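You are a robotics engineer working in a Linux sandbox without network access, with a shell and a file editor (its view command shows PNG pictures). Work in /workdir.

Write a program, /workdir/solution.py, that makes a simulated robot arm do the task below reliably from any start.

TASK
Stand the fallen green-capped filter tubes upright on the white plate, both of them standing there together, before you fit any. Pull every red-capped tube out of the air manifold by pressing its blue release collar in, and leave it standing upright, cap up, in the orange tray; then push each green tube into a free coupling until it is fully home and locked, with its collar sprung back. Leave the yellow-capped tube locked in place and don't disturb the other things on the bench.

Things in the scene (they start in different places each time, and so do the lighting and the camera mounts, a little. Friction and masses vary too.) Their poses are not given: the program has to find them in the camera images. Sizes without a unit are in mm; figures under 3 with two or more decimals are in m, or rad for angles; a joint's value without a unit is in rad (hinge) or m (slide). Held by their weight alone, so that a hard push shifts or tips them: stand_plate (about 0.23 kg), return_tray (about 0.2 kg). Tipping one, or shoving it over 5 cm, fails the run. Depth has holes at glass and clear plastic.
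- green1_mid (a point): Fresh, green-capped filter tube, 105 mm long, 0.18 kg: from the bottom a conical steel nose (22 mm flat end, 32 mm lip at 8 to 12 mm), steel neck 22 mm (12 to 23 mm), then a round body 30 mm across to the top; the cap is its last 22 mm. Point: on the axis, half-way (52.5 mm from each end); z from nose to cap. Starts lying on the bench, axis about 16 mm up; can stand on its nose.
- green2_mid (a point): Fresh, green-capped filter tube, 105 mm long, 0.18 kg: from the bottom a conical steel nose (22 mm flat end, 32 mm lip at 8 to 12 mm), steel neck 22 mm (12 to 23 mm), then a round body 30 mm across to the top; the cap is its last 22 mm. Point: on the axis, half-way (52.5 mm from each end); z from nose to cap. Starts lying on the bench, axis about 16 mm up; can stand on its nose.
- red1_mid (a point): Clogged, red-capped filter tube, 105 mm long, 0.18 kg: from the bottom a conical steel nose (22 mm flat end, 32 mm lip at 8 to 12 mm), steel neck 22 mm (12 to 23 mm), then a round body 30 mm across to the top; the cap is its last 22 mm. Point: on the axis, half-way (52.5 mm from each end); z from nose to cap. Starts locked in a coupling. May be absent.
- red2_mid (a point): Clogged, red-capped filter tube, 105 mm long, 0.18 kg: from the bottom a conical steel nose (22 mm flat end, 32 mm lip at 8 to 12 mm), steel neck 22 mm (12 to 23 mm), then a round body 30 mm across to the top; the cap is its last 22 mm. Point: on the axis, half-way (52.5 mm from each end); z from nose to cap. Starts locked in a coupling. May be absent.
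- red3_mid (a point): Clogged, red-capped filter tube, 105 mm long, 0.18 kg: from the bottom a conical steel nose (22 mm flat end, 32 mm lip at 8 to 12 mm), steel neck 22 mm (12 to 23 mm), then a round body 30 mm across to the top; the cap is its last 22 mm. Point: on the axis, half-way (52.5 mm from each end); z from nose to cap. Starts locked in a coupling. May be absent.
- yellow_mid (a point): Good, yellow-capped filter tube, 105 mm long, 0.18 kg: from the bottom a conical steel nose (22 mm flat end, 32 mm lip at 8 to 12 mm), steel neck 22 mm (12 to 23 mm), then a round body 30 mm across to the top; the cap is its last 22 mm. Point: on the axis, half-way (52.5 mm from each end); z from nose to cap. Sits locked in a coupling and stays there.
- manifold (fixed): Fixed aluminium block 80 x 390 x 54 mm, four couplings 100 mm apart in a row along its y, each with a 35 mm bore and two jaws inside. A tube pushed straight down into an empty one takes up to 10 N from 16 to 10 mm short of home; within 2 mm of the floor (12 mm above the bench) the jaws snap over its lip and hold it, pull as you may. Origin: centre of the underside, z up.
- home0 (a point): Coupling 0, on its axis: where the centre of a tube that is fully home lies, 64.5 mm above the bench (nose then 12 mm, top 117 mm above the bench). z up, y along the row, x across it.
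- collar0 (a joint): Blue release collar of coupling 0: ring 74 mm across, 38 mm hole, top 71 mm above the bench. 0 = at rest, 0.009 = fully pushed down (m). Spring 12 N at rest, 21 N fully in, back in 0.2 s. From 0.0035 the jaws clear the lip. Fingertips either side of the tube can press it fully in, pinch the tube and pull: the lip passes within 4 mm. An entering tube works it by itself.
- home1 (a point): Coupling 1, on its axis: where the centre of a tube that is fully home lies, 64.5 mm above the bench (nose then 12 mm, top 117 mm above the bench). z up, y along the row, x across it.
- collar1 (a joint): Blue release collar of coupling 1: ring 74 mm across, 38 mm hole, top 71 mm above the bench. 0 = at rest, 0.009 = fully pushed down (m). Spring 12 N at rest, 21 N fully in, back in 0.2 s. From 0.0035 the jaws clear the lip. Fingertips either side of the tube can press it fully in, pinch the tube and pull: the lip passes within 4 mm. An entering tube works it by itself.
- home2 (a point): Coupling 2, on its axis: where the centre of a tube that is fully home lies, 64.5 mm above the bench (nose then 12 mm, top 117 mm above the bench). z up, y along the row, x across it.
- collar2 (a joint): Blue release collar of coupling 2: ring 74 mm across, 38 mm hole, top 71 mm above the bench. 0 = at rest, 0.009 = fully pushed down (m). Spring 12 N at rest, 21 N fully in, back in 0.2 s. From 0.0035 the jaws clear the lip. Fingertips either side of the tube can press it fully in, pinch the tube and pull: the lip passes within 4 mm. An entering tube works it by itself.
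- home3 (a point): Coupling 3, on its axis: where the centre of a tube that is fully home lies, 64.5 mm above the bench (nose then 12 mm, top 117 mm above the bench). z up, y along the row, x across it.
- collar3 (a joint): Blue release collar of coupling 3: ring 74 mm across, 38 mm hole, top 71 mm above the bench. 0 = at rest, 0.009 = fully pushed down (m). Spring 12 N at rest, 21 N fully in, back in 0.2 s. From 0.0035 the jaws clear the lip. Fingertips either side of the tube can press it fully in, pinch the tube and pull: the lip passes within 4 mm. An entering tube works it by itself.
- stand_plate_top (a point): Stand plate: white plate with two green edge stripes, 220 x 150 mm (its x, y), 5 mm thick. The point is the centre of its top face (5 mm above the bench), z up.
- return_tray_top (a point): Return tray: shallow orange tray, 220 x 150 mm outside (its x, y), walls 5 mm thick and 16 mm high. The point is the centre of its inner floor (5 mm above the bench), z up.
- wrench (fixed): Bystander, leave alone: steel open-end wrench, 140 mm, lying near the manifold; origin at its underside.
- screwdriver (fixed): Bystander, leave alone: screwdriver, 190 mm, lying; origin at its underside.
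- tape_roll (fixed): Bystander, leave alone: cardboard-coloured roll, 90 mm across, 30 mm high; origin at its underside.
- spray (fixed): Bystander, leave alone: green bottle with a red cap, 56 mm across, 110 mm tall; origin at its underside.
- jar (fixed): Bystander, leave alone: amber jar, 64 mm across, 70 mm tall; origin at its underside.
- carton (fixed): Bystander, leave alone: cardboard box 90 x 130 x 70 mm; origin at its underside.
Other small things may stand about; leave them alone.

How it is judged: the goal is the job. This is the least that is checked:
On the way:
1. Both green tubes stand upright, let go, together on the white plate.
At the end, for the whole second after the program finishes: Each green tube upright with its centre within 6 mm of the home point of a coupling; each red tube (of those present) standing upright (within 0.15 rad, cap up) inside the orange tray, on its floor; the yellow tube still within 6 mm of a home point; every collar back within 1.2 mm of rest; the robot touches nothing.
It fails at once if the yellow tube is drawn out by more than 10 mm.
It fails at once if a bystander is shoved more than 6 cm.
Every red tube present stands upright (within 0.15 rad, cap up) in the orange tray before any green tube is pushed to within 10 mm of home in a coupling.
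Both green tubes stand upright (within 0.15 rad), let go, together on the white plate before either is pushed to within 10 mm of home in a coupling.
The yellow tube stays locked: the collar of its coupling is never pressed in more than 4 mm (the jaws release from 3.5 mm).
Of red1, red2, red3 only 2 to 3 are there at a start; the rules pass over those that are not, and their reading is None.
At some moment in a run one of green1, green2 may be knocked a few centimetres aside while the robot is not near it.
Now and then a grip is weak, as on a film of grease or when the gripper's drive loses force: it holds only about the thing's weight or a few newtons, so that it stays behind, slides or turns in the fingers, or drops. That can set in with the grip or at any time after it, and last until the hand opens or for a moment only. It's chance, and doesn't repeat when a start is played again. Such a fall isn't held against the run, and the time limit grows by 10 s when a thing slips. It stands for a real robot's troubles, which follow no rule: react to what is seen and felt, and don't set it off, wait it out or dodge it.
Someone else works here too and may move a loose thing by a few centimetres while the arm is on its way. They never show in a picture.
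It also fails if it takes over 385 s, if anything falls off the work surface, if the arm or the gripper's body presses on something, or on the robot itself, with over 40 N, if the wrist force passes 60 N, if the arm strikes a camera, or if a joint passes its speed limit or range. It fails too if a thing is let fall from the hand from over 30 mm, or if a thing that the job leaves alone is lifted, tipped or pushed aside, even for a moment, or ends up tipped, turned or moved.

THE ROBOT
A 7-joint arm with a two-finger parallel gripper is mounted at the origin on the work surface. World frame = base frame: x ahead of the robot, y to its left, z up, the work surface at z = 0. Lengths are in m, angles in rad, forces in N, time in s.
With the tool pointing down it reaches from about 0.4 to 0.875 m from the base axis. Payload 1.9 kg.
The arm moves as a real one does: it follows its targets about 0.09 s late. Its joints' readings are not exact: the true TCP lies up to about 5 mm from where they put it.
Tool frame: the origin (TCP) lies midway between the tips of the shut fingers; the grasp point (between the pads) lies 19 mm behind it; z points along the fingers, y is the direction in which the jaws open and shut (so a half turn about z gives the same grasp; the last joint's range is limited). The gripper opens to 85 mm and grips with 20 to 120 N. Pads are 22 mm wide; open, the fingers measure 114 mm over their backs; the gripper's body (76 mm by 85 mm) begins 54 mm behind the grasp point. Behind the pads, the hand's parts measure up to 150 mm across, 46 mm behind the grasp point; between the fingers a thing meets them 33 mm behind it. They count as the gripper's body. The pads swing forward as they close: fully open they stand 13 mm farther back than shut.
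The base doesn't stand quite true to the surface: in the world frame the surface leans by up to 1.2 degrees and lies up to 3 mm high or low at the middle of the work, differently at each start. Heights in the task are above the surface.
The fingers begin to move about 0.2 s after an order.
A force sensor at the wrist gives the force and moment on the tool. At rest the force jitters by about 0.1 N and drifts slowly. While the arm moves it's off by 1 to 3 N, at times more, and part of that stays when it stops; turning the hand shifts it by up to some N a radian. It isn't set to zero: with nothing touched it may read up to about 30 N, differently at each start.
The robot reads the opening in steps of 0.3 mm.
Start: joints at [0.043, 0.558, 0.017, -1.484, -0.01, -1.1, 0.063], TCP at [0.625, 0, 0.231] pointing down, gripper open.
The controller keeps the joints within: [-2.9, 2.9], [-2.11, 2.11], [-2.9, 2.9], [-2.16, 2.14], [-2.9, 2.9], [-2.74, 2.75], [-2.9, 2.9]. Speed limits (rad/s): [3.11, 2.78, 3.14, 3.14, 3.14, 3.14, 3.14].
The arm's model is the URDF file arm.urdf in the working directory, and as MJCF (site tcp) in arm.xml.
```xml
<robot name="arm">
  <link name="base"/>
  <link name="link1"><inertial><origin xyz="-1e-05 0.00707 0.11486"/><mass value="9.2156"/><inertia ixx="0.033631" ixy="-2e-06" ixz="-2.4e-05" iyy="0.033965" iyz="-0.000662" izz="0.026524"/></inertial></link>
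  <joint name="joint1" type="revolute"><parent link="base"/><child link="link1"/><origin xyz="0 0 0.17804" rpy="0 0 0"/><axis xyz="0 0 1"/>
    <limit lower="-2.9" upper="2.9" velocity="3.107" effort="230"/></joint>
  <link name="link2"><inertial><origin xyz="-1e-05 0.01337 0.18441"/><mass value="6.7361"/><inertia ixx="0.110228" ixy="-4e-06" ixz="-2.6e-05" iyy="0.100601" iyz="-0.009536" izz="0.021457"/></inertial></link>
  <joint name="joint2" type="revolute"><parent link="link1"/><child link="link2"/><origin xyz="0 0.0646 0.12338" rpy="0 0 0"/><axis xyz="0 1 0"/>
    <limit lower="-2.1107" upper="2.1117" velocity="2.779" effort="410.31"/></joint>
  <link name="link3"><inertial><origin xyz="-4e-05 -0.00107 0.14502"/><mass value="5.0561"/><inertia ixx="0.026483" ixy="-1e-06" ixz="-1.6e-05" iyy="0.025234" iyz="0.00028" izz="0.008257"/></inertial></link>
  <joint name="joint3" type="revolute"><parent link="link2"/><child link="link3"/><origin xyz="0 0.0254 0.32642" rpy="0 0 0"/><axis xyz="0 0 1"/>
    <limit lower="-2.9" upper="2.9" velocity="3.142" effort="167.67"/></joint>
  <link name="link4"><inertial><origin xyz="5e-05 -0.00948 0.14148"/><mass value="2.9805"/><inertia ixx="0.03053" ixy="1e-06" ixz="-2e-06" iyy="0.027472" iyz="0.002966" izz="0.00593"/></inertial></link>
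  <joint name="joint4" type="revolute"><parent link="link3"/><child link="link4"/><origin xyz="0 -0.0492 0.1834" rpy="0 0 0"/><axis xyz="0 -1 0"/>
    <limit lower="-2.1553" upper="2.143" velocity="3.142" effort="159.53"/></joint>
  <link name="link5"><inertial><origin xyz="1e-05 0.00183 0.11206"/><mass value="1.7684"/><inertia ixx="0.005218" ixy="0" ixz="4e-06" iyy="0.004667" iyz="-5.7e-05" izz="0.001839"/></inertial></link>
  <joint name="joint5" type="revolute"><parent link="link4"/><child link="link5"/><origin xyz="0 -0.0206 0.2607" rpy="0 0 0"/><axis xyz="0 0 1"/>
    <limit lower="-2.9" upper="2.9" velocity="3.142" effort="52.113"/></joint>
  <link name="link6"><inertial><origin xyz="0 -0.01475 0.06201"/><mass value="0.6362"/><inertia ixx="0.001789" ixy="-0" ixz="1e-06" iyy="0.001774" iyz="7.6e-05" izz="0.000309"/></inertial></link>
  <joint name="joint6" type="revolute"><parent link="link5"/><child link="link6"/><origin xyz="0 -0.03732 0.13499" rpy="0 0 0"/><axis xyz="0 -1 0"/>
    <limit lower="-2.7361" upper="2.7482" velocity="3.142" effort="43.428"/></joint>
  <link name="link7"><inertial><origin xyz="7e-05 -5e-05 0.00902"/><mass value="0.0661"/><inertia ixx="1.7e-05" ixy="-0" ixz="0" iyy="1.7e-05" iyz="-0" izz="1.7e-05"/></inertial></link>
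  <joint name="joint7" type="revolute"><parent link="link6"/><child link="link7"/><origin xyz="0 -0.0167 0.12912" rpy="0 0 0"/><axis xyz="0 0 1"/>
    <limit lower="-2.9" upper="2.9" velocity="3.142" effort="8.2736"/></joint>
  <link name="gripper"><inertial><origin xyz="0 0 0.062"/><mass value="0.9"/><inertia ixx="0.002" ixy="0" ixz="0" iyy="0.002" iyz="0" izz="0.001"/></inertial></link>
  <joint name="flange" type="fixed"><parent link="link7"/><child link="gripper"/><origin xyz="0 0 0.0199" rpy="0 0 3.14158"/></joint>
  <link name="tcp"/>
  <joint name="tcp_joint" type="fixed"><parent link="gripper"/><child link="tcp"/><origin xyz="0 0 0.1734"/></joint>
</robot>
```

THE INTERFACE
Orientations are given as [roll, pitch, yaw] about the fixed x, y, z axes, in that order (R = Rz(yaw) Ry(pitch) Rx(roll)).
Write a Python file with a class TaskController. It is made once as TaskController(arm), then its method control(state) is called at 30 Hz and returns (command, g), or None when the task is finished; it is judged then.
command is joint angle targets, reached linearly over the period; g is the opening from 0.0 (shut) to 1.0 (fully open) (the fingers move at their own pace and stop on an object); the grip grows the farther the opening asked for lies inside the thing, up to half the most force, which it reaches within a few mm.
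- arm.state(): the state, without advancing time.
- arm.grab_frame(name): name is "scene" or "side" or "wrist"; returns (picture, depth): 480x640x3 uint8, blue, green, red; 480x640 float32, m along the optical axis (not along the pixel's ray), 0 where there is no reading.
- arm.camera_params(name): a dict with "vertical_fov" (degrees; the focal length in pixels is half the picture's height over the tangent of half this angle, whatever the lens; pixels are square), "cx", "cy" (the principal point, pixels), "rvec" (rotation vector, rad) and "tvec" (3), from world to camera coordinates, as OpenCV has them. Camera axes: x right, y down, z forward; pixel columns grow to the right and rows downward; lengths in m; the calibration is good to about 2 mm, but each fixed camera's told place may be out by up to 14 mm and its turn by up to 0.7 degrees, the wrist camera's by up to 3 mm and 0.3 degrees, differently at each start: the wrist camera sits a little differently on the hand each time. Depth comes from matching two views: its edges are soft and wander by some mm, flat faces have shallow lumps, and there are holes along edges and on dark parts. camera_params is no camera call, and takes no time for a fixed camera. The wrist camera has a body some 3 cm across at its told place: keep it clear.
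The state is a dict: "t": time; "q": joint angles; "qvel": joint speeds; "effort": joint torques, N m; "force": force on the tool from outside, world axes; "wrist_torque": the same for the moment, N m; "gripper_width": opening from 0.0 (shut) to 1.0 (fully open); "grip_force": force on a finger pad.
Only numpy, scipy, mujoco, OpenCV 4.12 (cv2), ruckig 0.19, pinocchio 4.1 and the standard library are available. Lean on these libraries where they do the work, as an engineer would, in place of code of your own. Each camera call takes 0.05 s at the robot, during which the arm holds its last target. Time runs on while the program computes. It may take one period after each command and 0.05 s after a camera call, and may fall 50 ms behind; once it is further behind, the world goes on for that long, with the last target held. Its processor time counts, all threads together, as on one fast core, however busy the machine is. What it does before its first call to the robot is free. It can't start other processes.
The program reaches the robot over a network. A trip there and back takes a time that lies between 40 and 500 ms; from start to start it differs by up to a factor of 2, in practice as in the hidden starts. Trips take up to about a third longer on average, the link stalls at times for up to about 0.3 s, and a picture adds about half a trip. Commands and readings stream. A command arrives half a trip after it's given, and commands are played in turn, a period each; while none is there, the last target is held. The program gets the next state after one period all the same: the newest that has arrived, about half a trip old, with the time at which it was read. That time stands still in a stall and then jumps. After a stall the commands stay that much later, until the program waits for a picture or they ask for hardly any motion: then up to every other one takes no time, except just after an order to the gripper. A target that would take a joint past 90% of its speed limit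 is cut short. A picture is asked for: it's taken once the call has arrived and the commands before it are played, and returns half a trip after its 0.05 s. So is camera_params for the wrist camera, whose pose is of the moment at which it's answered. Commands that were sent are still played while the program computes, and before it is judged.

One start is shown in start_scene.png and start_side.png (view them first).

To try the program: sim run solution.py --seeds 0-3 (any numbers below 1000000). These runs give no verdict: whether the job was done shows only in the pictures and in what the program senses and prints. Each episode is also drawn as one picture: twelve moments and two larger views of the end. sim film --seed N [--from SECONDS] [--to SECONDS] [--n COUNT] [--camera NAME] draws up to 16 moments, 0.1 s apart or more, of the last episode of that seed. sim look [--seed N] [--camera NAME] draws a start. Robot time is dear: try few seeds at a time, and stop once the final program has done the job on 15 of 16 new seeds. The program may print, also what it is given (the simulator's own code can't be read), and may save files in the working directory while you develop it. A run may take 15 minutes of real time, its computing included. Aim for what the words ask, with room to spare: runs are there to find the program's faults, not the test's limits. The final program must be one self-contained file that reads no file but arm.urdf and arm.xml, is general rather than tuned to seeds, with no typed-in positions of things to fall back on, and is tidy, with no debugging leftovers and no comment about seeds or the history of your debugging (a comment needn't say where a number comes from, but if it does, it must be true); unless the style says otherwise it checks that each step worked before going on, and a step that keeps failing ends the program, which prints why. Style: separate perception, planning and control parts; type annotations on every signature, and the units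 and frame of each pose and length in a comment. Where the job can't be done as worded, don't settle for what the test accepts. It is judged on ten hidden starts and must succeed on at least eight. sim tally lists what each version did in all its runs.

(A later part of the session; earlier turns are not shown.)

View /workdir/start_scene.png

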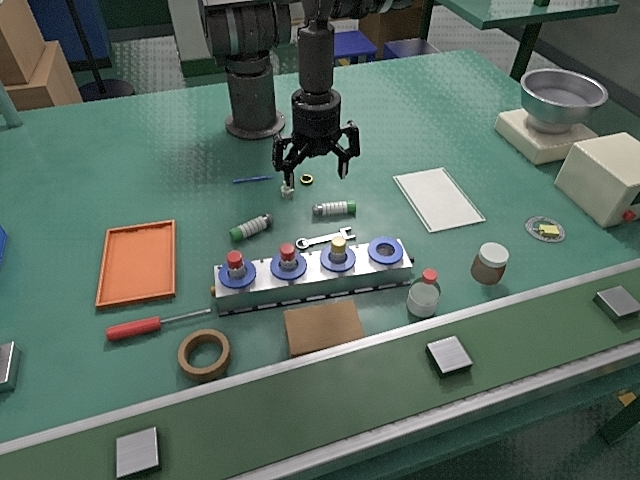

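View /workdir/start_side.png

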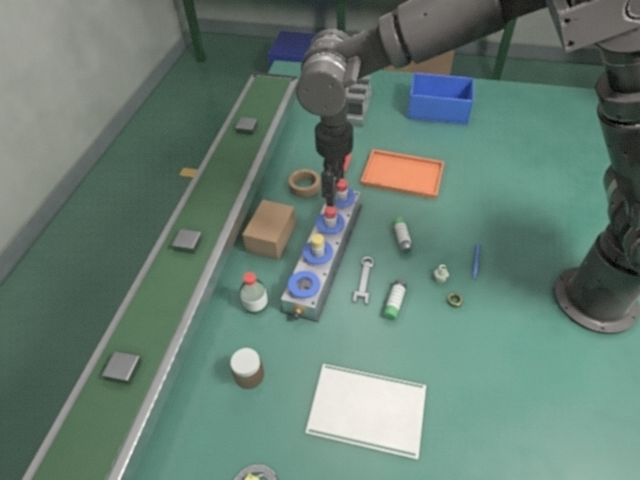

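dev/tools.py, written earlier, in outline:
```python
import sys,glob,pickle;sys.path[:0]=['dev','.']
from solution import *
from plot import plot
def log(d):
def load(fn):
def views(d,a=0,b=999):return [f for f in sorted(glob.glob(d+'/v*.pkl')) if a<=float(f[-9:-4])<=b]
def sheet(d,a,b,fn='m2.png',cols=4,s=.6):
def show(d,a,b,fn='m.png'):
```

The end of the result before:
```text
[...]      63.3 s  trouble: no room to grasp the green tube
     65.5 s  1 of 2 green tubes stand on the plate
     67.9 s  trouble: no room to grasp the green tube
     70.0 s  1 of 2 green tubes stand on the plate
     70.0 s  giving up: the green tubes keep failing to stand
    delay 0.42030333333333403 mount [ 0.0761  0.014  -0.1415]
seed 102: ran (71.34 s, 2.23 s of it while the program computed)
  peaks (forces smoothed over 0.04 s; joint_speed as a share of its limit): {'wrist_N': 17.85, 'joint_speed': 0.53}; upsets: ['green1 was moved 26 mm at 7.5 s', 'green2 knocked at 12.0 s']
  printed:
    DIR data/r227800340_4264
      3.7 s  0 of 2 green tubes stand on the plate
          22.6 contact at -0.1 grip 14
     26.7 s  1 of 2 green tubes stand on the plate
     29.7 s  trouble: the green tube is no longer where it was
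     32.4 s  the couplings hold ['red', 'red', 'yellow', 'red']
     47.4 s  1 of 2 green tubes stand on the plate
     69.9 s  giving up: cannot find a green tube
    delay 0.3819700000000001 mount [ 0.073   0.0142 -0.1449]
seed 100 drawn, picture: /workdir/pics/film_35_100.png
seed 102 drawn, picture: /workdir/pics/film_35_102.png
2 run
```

```bash
cd /workdir && python3 -c "
from dev.tools import *
sheet('data/r227800340_4263',0,56,'m.png');sheet('data/r227800340_4264',26,70,'m2.png',5,.5)
for d in ('data/r227800340_4263','data/r227800340_4264'):
  for f in views(d):
    v=load(f);print(f[-9:],[(t.centre,t.axis) for t in find_tubes(v,'green')])
"
```

View /workdir/m.png

View /workdir/m2.png

```text
001.7.pkl [(array([0.4833, 0.0824, 0.0176]), array([ 0.4472, -0.8944, -0.0074]))]
003.8.pkl []
006.6.pkl [(array([0.4841, 0.082 , 0.0186]), array([ 0.4504, -0.8926, -0.0206])), (array([ 0.4809, -0.1022,  0.0196]), array([ 0.4095,  0.9122, -0.0153]))]
009.4.pkl []
012.1.pkl [(array([0.6188, 0.1192, 0.0167]), array([ 0.173 , -0.9849, -0.0001]))]
015.3.pkl []
018.3.pkl [(array([0.6193, 0.1227, 0.0169]), array([ 0.1688, -0.9855, -0.0193]))]
020.4.pkl []
027.8.pkl []
030.1.pkl [(array([0.6212, 0.1183, 0.0157]), array([ 0.1604, -0.9869, -0.0196])), (array([ 0.4832, -0.1032,  0.0162]), array([ 0.4165,  0.9091, -0.0111]))]
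032.8.pkl [(array([ 0.4794, -0.0987,  0.0148]), array([ 0.398 ,  0.9173, -0.0139]))]
033.9.pkl [(array([ 0.4801, -0.0996,  0.0144]), array([ 0.4023,  0.9154, -0.0158]))]
038.7.pkl []
042.0.pkl []
050.7.pkl [(array([0.5528, 0.3494, 0.0568]), array([0.0048, 0.0004, 1.    ]))]
051.9.pkl [(array([0.5531, 0.3494, 0.0592]), array([0.0007, 0.0008, 1.    ]))]
054.2.pkl [(array([0.6211, 0.1184, 0.0164]), array([ 0.1655, -0.986 , -0.0202]))]
056.4.pkl [(array([0.5523, 0.3509, 0.0587]), array([ 0.0024, -0.0014,  1.    ]))]
058.8.pkl [(array([0.6214, 0.1182, 0.0163]), array([ 0.1528, -0.9882, -0.0123]))]
060.9.pkl [(array([0.5522, 0.351 , 0.0589]), array([ 0.0025, -0.0014,  1.    ]))]
063.3.pkl [(array([0.6212, 0.1185, 0.0162]), array([ 0.1766, -0.984 , -0.021 ]))]
065.5.pkl [(array([0.553 , 0.3501, 0.0589]), array([0.0011, 0.    , 1.    ]))]
067.9.pkl [(array([0.6216, 0.1184, 0.0158]), array([ 0.1701, -0.9854, -0.0092]))]
070.0.pkl [(array([0.5521, 0.3511, 0.059 ]), array([ 0.0023, -0.0016,  1.    ]))]
001.5.pkl [(array([0.4947, 0.0949, 0.013 ]), array([ 0.111 , -0.9935, -0.0242]))]
003.7.pkl []
006.3.pkl [(array([ 0.4935, -0.1161,  0.0128]), array([ 0.2031,  0.9791, -0.013 ])), (array([0.4956, 0.0951, 0.0138]), array([ 0.1308, -0.9912, -0.0212]))]
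009.0.pkl [(array([ 0.4659, -0.1068,  0.0105]), array([0.1866, 0.9824, 0.0074]))]
010.2.pkl [(array([ 0.4655, -0.1065,  0.0101]), array([0.1923, 0.9813, 0.0045]))]
014.8.pkl []
018.1.pkl []
026.7.pkl [(array([0.5487, 0.3563, 0.0611]), array([-0.0112, -0.0126,  0.9999]))]
029.7.pkl []
032.4.pkl [(array([0.612 , 0.1121, 0.0161]), array([-0.0089, -0.9994, -0.0337]))]
035.6.pkl []
038.5.pkl []
040.6.pkl []
047.4.pkl [(array([0.5461, 0.3553, 0.0616]), array([-0.0089, -0.0128,  0.9999]))]
050.0.pkl []
051.4.pkl []
052.8.pkl []
055.1.pkl []
056.8.pkl []
058.6.pkl []
060.5.pkl [(array([0.5476, 0.3505, 0.0604]), array([-0.0112, -0.0103,  0.9999]))]
062.5.pkl []
064.6.pkl []
066.4.pkl []
068.2.pkl []
069.9.pkl []
```

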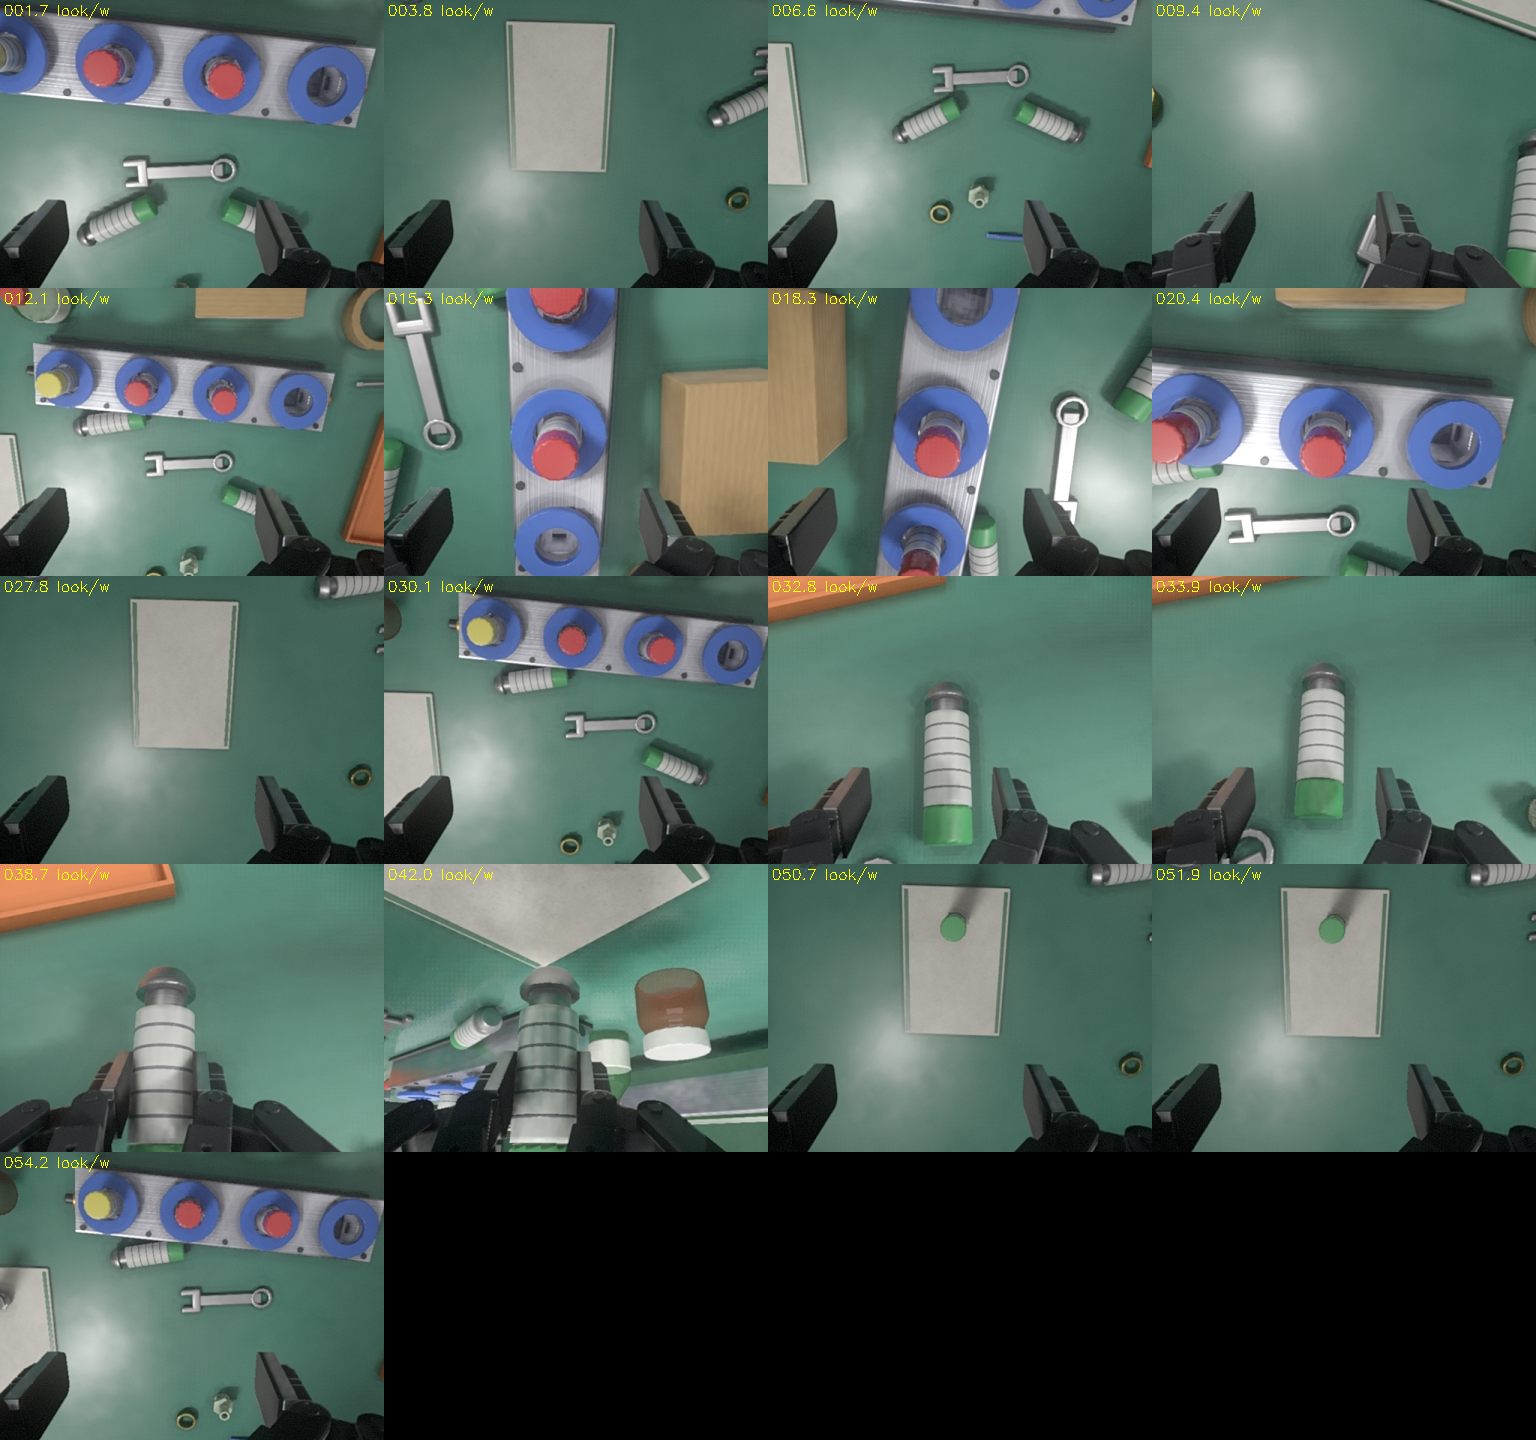

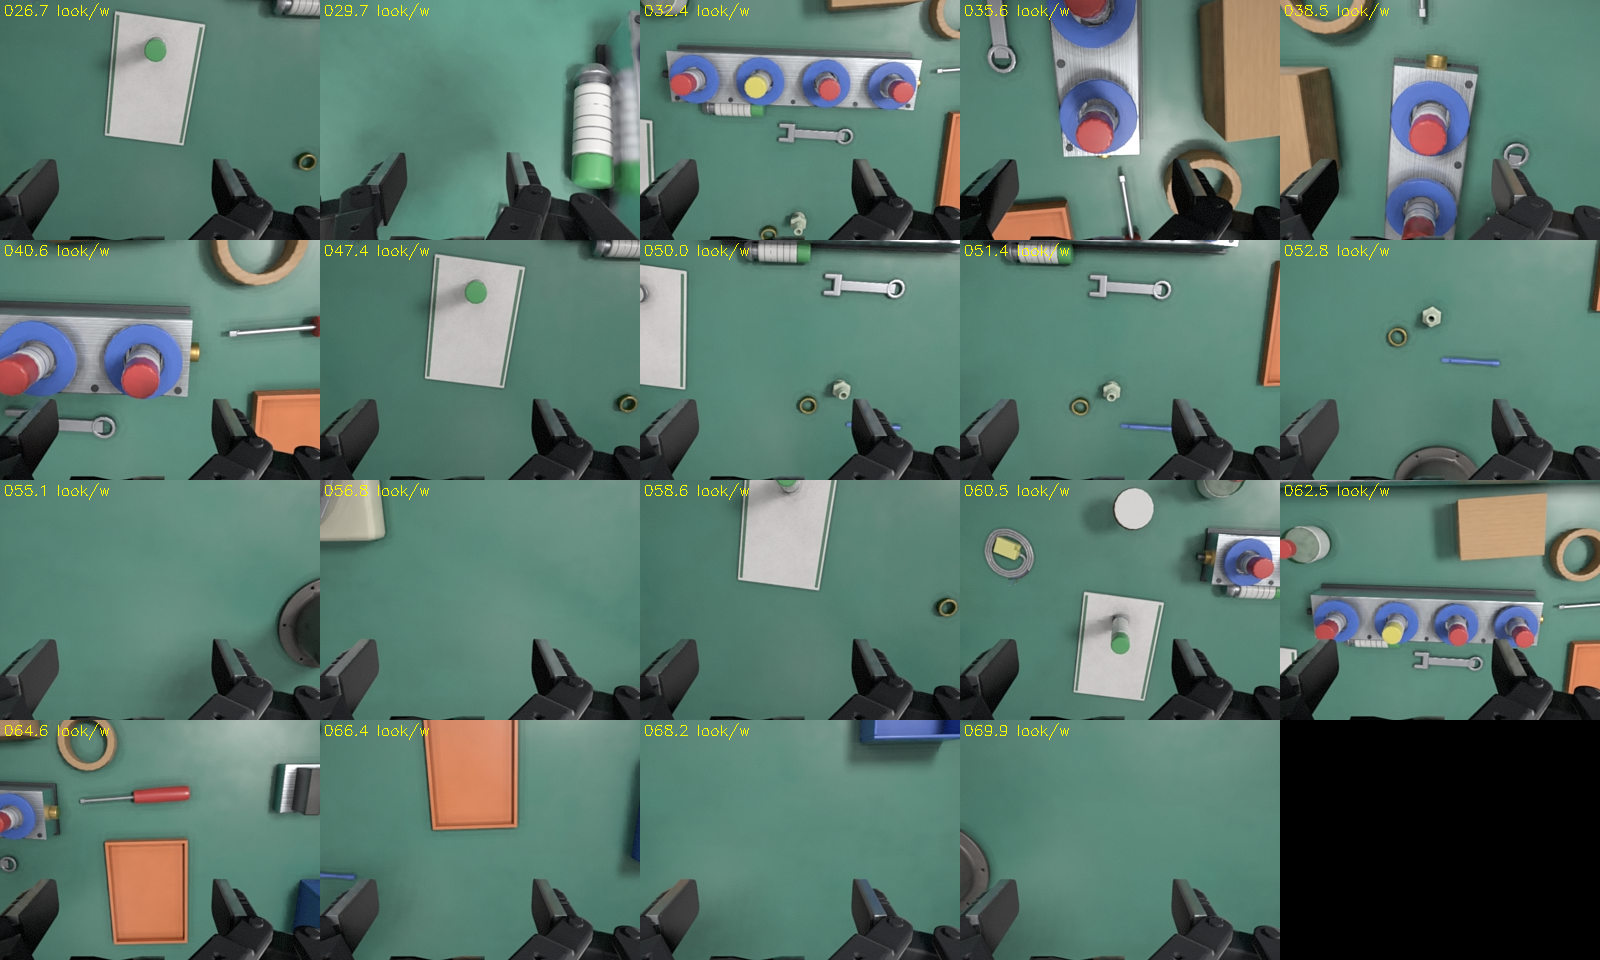

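```bash
cd /workdir && cat > dev/w.py <<'E'
from tools import *
K=Kinematics()
ims=[]
for d,f,upto in (('data/r227800340_4263','v054.2',55),('data/r227800340_4264','v032.4',52)):
    m=HeightMap()
    for g in views(d,0,upto):
        v=load(g)
        if not v.r['held']:m.update(v)
    v=load(f'{d}/{f}.pkl');t=find_tubes(v,'green')[0];b=v.bench;cam=(np.linalg.inv(v.tool)@v.camera)[:3,3]
    w=m.without(t,b);P=Planner(K,w,b,cam);s=np.cross(b.up,t.axis);s*=-np.sign(s[0])
    for k in range(0,40,3):
        g=P.grasp(Tube('green',t.centre+s*k*1e-3,t.axis),True)
        print(k,g and (g.opening,g.pose[:3,2],g.pose[:3,3]-t.centre-s*k*1e-3))
    r,c=m.cells(t.centre);print((m.heights[r-12:r+13,c-24:c+25:2]*1e3).astype(int));print((w.heights[r-12:r+13,c-24:c+25:2]*1e3).astype(int))
    print([c.collar for c in find_couplings(v)])
for f in ('v029.7','v050.0','v032.4'):
    v=load(f'data/r227800340_4264/{f}.pkl');im=v.picture.copy();im2=im.copy();im2[v.mask('green')]=(0,0,255)
    h=cv2.applyColorMap((v.heights/0.07*255).clip(0,255).astype(np.uint8),cv2.COLORMAP_JET);h[~v.valid]=0
    ims.append(np.hstack([im,im2,h]))
cv2.imwrite('m.png',np.vstack(ims))
E
python3 dev/w.py
```

View /workdir/m.png

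```text
0 None
3 (0.038, array([ 0.37  , -0.3489, -0.861 ]), array([-0.0023,  0.0121,  0.0009]))
6 (0.044, array([ 0.37  , -0.3489, -0.861 ]), array([-0.0023,  0.0121,  0.0009]))
9 (0.038, array([ 0.2804, -0.3634, -0.8885]), array([-0.0016,  0.0113, -0.001 ]))
12 (0.038, array([ 0.2322,  0.0589, -0.9709]), array([ 0.0014,  0.0004, -0.0058]))
15 (0.038, array([ 0.1307,  0.0422, -0.9905]), array([-0.0009,  0.0122, -0.0082]))
18 (0.038, array([ 0.1307,  0.0422, -0.9905]), array([ 0.0011,  0.0004, -0.0084]))
21 (0.038, array([ 0.1058, -0.6454, -0.7565]), array([-0.0017,  0.0101, -0.0018]))
24 (0.044, array([ 0.1058, -0.6454, -0.7565]), array([-0.0014,  0.0084, -0.0038]))
27 (0.038, array([ 0.064 , -0.3991, -0.9147]), array([ 0.0005, -0.003 , -0.0068]))
30 (0.044, array([ 0.1058, -0.6454, -0.7565]), array([-0.0017,  0.0101, -0.0018]))
33 (0.044, array([ 0.1058, -0.6454, -0.7565]), array([-0.0014,  0.0084, -0.0038]))
36 (0.044, array([ 0.064 , -0.3991, -0.9147]), array([ 0.0005, -0.003 , -0.0068]))
39 (0.044, array([ 0.064 , -0.3991, -0.9147]), array([ 0.0005, -0.003 , -0.0068]))
[[ 0  0  0  0  0  0  0  0  0  0  0  0  0  0  0  0  0  0  0  0  0  0  0  0  0]
 [ 0  0  0  0  0  0  0  0  0  0  0  0  0  0  0  0  0  0  0  0  0  0  0  0  0]
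 [ 0  0  0  0  0  0  0  0  0  0  0  0  0  0  0  0  0  0  0  0  0  0  0  0  0]
 [ 0  0  0  0  0  0  0  0  0  0  0  0  0  0  0  0  0  0  0  5  6  0  0  0  0]
 [ 0  0  0  0  0  0  0  0  0  0  0  0  0  0  4  6  4  4  0 12  0  7  0  0  0]
 [ 0  0  0  0  0  0  0  0  0  0  0  3  4  6  0 13 12  7  3 20 20  9  0  0  0]
 [ 0  0  0  0  0  0  0  0  3  4  4  0  0  6 10 23 22 20 14 25 19 19  0  0  0]
 [ 0  0  0  0  4  6  4  6  0  0  5  9 26 26 28 27 26 25 19 28 25 24  3  0  0]
 [ 0  0  0  0 10  0  8  0 19 24 25 27 28 29 29 29 28 28 23 30 27 25  5  0  0]
 [ 0  0  0  7 17 23 23 24 26 27 28 30 29 30 30 31 30 28 25 30 28 26  3  0  0]
 [ 0  0  0  9 25 26 27 28 28 29 30 30 30 31 31 30 30 28 26 31 28 25  3  0  0]
 [ 0  0  0  5 27 28 28 29 29 29 30 30 30 31 31 31 31 28 26 31 28 16  0  0  0]
 [ 0  0  0 10 28 29 29 30 30 29 30 30 30 30 30 30 30 28 27 30 26 15  0  0  0]
 [ 0  0  0  5 28 30 30 30 30 30 29 30 30 30 29 29 29 26 25 29 24  6  0  0  0]
 [ 0  0  0  3 30 30 29 29 30 30 29 29 29 29 29 27 27 24 20 26 20  0  0  0  0]
 [ 4  0  0  5 30 30 29 28 29 29 28 29 28 27 25 23 24 18  0 19  4  0  0  0  0]
 [ 6  3  3  5 28 29 28 27 28 28 27 27 25 23 22 19 19  5  0  0  0  0  0  0  0]
 [53  7  7 14 28 27 28 25 25 24 24 22 16  0  0  0  0  0  0  0  0  0  0  0  0]
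 [46 66 48 50 30 36 35 28 22  6  5  5  6  5  3  0  0  0  0  0  0  0  0  0  0]
 [54 70 71 70 69 64 44 31 53  9 44  6  7  6  6  6  3  4  4  0  3  3  5  0  0]
 [64 66 66 67 70 53 52 48 50 52 51 51 52 51 32 27 22 14  8  7  7  6  5  6  3]
 [69 70 70 71 70 64 56 54 53 54 54 53 51 52 53 53 53 50 15 11  8  6  5  6  6]
 [71 71 70 70 71 69 59 54 54 54 55 55 53 54 53 52 52 54  0 66  0  6  5  4  6]
 [71 70 70 71 70 71 66 54 54 54 55 56 54 54 54 54 59 54 66 70 68 55 58 51 54]
 [71 70 71 70 70 71 70 57 54 54 55 55 54 54 54 56 71 71 71 70 66 65 59 54 52]]
[[ 0  0  0  0  0  0  0  0  0  0  0  0  0  0  0  0  0  0  0  0  0  0  0  0  0]
 [ 0  0  0  0  0  0  0  0  0  0  0  0  0  0  0  0  0  0  0  0  0  0  0  0  0]
 [ 0  0  0  0  0  0  0  0  0  0  0  0  0  0  0  0  0  0  0  0  0  0  0  0  0]
 [ 0  0  0  0  0  0  0  0  0  0  0  0  0  0  0  0  0  0  0  0  0  0  0  0  0]
 [ 0  0  0  0  0  0  0  0  0  0  0  0  0  0  0  0  0  0  0  0  0  0  0  0  0]
 [ 0  0  0  0  0  0  0  0  0  0  0  0  0  0  0  0  0  0  0  0  0  0  0  0  0]
 [ 0  0  0  0  0  0  0  0  0  0  0  0  0  0  0  0  0  0  0  0  0  0  0  0  0]
 [ 0  0  0  0  0  0  0  0  0  0  0  0  0  0  0  0  0  0  0  0  0  0  0  0  0]
 [ 0  0  0  0  0  0  0  0  0  0  0  0  0  0  0  0  0  0  0  0  0  0  0  0  0]
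 [ 0  0  0  0  0  0  0  0  0  0  0  0  0  0  0  0  0  0  0  0  0  0  0  0  0]
 [ 0  0  0  0  0  0  0  0  0  0  0  0  0  0  0  0  0  0  0  0  0  0  0  0  0]
 [ 0  0  0  0  0  0  0  0  0  0  0  0  0  0  0  0  0  0  0  0  0  0  0  0  0]
 [ 0  0  0  0  0  0  0  0  0  0  0  0  0  0  0  0  0  0  0  0  0  0  0  0  0]
 [ 0  0  0  0  0  0  0  0  0  0  0  0  0  0  0  0  0  0  0  0  0  0  0  0  0]
 [ 0  0  0  0  0  0  0  0  0  0  0  0  0  0  0  0  0  0  0  0  0  0  0  0  0]
 [ 0  0  0  0  0  0  0  0  0  0  0  0  0  0  0  0  0  0  0  0  0  0  0  0  0]
 [ 0  0  0  0  0  0  0  0  0  0  0  0  0  0  0  0  0  0  0  0  0  0  0  0  0]
 [53  0  0  0  0  0  0  0  0  0  0  0  0  0  0  0  0  0  0  0  0  0  0  0  0]
 [46 66 48 50  0  0  0  0  0  0  0  0  0  0  0  0  0  0  0  0  0  0  0  0  0]
 [54 70 71 70 69 64 44  0 53  0 44  0  0  0  0  0  3  4  4  0  3  3  5  0  0]
 [64 66 66 67 70 53 52 48 50 52 51 51 52 51 32 27 22 14  8  7  7  6  5  6  3]
 [69 70 70 71 70 64 56 54 53 54 54 53 51 52 53 53 53 50 15 11  8  6  5  6  6]
 [71 71 70 70 71 69 59 54 54 54 55 55 53 54 53 52 52 54  0 66  0  6  5  4  6]
 [71 70 70 71 70 71 66 54 54 54 55 56 54 54 54 54 59 54 66 70 68 55 58 51 54]
 [71 70 71 70 70 71 70 57 54 54 55 55 54 54 54 56 71 71 71 70 66 65 59 54 52]]
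[array([ 0.6628, -0.1408,  0.0719]), array([ 0.6728, -0.0412,  0.0716]), array([0.683 , 0.0579, 0.0712]), array([0.6929, 0.1572, 0.0709])]
0 None
3 None
6 None
9 None
12 None
15 None
18 (0.038, array([ 0.3173, -0.3967, -0.8614]), array([-0.0004, -0.0117,  0.0003]))
21 (0.044, array([ 0.3113,  0.5242, -0.7926]), array([-0.0005,  0.011 ,  0.0019]))
24 (0.038, array([ 0.1522,  0.0319, -0.9878]), array([ 0.0013,  0.0003, -0.0084]))
27 (0.044, array([ 0.1522,  0.0319, -0.9878]), array([ 0.0013,  0.0003, -0.0084]))
30 (0.044, array([ 0.1522,  0.0319, -0.9878]), array([ 0.0013,  0.0003, -0.0084]))
33 (0.058, array([ 0.1522,  0.0319, -0.9878]), array([ 0.0013,  0.0003, -0.0084]))
36 (0.058, array([ 0.1522,  0.0319, -0.9878]), array([ 0.0013,  0.0003, -0.0084]))
39 (0.038, array([ 0.1363,  0.5273, -0.8387]), array([ 0.0005,  0.0018, -0.0028]))
[[  0   0   0   0   0   0   0   0   0   0   0   0   0   0   0   0   0   0   0   0   0   0   0   0   0]
 [  0   0   0   0   0   0   0   0   0   0   0   0   0   0   0   0   0   0   0   0   0   0   0   0   0]
 [  0   0   0   0   0   0   0   0   0   0   0   0   0   0   0   0   0   0   0   0   0   0   0   0   0]
 [  0   0   0   0   0   0   0   0   0   0   0   0   0   0   0   0   0   0   0   0   0   0   0   0   0]
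 [  0   0   0   0   0   0   0   0   0   0   0   0   0   0   0   0   0   0   0   0   0   0   0   0   0]
 [  0   0   0   0   0   7   5   0   0   0   0   4   4   3   0   0   0   0   0   0   0   0   0   0   0]
 [  0   0   0   0  22  24  23  17  20  22  22  23  20  13  10   6   5   3   0   0   0   0   0   0   0]
 [  0   0   0   0  26  28  26  26  27  27  27  26  25  23  22  22  21  16   7  12  19   4   0   0   0]
 [  0   0   0   0  28  28  28  29  29  29  29  29  28  26  26  26  25  24  19  23  24  16   5   0   0]
 [  0   0   0   0  29  30  29  29  30  30  29  30  30  29  29  29  28  27  24  28  28  23   5   0   0]
 [  0   0   0   0  30  30  30  30  31  30  30  31  31  29  30  30  30  29  26  28  30  24   6   3   0]
 [  0   0   0   0  30  30  30  30  30  30  30  31  31  30  30  31  30  30  28  28  30  22   7   0   0]
 [  0   0   0   0  29  29  29  30  29  30  30  30  31  30  30  31  31  30  28  29  30  23  20   3   0]
 [  4   4   0   0  27  28  27  28  29  29  29  29  30  29  30  29  30  29  27  29  30  25   9   0   0]
 [  7   6   5   5  24  25  23  25  27  27  28  28  28  28  29  28  29  29  25  26  30  24  12   3   0]
 [ 50  14  45   9  20  21  20  21  22  24  26  25  26  26  26  26  26  25  20  24  28  22  10   4   3]
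 [ 51  50  49  47  43  41  42  40  39  39  25  22  24  23  22  21  22  20  14  22  22  13  10   6   7]
 [ 51  55  67  64  68   0   0  51  51  37  33  34  32  27  30  26  26  26  25  23  20  18  18  16  15]
 [ 62  65  68  71  70  70  59  55  54  54  53  54  52  53  54  53  52  55  66  67  67   0   0  16  15]
 [ 68  70  71  71  70  67  61  57  54  54  54  55  53  54  54  54  54  67  67  64  67  70  69  58  56]
 [ 70  70  71  71  70  70  68  60  54  54  55  55  53  54  54  54  66  70  71  71  71  68  66  64  58]
 [ 70  71  73  77  73  74  71  65  57  54  54  55  53  54  54  54  70  71  71  71  71  70  69  66  60]
 [ 71  70  73  73  75   0  73  68  59  55  53  54  54  54  54  64  71  71  71  71  70  71  72  68   0]
 [ 70  71  71   0   0   0  72  70  63  54  54  54  54  54  54  70  71  71  72  71  71  71  70   0   0]
 [ 70  72   0 113   0   0   0  71  63  55  54  54  54  54  68  71  71  71  71  70  74  72   0   0   0]]
[[  0   0   0   0   0   0   0   0   0   0   0   0   0   0   0   0   0   0   0   0   0   0   0   0   0]
 [  0   0   0   0   0   0   0   0   0   0   0   0   0   0   0   0   0   0   0   0   0   0   0   0   0]
 [  0   0   0   0   0   0   0   0   0   0   0   0   0   0   0   0   0   0   0   0   0   0   0   0   0]
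 [  0   0   0   0   0   0   0   0   0   0   0   0   0   0   0   0   0   0   0   0   0   0   0   0   0]
 [  0   0   0   0   0   0   0   0   0   0   0   0   0   0   0   0   0   0   0   0   0   0   0   0   0]
 [  0   0   0   0   0   0   0   0   0   0   0   0   0   0   0   0   0   0   0   0   0   0   0   0   0]
 [  0   0   0   0   0   0   0   0   0   0   0   0   0   0   0   0   0   0   0   0   0   0   0   0   0]
 [  0   0   0   0   0   0   0   0   0   0   0   0   0   0   0   0   0   0   0   0   0   0   0   0   0]
 [  0   0   0   0   0   0   0   0   0   0   0   0   0   0   0   0   0   0   0   0   0   0   0   0   0]
 [  0   0   0   0   0   0   0   0   0   0   0   0   0   0   0   0   0   0   0   0   0   0   0   0   0]
 [  0   0   0   0   0   0   0   0   0   0   0   0   0   0   0   0   0   0   0   0   0   0   0   0   0]
 [  0   0   0   0   0   0   0   0   0   0   0   0   0   0   0   0   0   0   0   0   0   0   0   0   0]
 [  0   0   0   0   0   0   0   0   0   0   0   0   0   0   0   0   0   0   0   0   0   0   0   0   0]
 [  0   0   0   0   0   0   0   0   0   0   0   0   0   0   0   0   0   0   0   0   0   0   0   0   0]
 [  0   0   0   0   0   0   0   0   0   0   0   0   0   0   0   0   0   0   0   0   0   0   0   0   0]
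 [ 50   0  45   0   0   0   0   0   0   0   0   0   0   0   0   0   0   0   0   0   0   0   0   0   0]
 [ 51  50  49  47  43  41  42  40  39  39   0   0   0   0   0   0   0   0   0   0   0   0   0   0   0]
 [ 51  55  67  64  68   0   0  51  51   0   0   0   0   0   0   0   0   0   0   0   0   0   0   0  15]
 [ 62  65  68  71  70  70  59  55  54  54  53  54  52  53  54  53  52  55  66  67  67   0   0   0  15]
 [ 68  70  71  71  70  67  61  57  54  54  54  55  53  54  54  54  54  67  67  64  67  70  69  58  56]
 [ 70  70  71  71  70  70  68  60  54  54  55  55  53  54  54  54  66  70  71  71  71  68  66  64  58]
 [ 70  71  73  77  73  74  71  65  57  54  54  55  53  54  54  54  70  71  71  71  71  70  69  66  60]
 [ 71  70  73  73  75   0  73  68  59  55  53  54  54  54  54  64  71  71  71  71  70  71  72  68   0]
 [ 70  71  71   0   0   0  72  70  63  54  54  54  54  54  54  70  71  71  72  71  71  71  70   0   0]
 [ 70  72   0 113   0   0   0  71  63  55  54  54  54  54  68  71  71  71  71  70  74  72   0   0   0]]
[array([ 0.6565, -0.1449,  0.0709]), array([ 0.6604, -0.045 ,  0.0717]), array([0.6639, 0.0546, 0.0719]), array([0.6672, 0.1548, 0.0726])]
```

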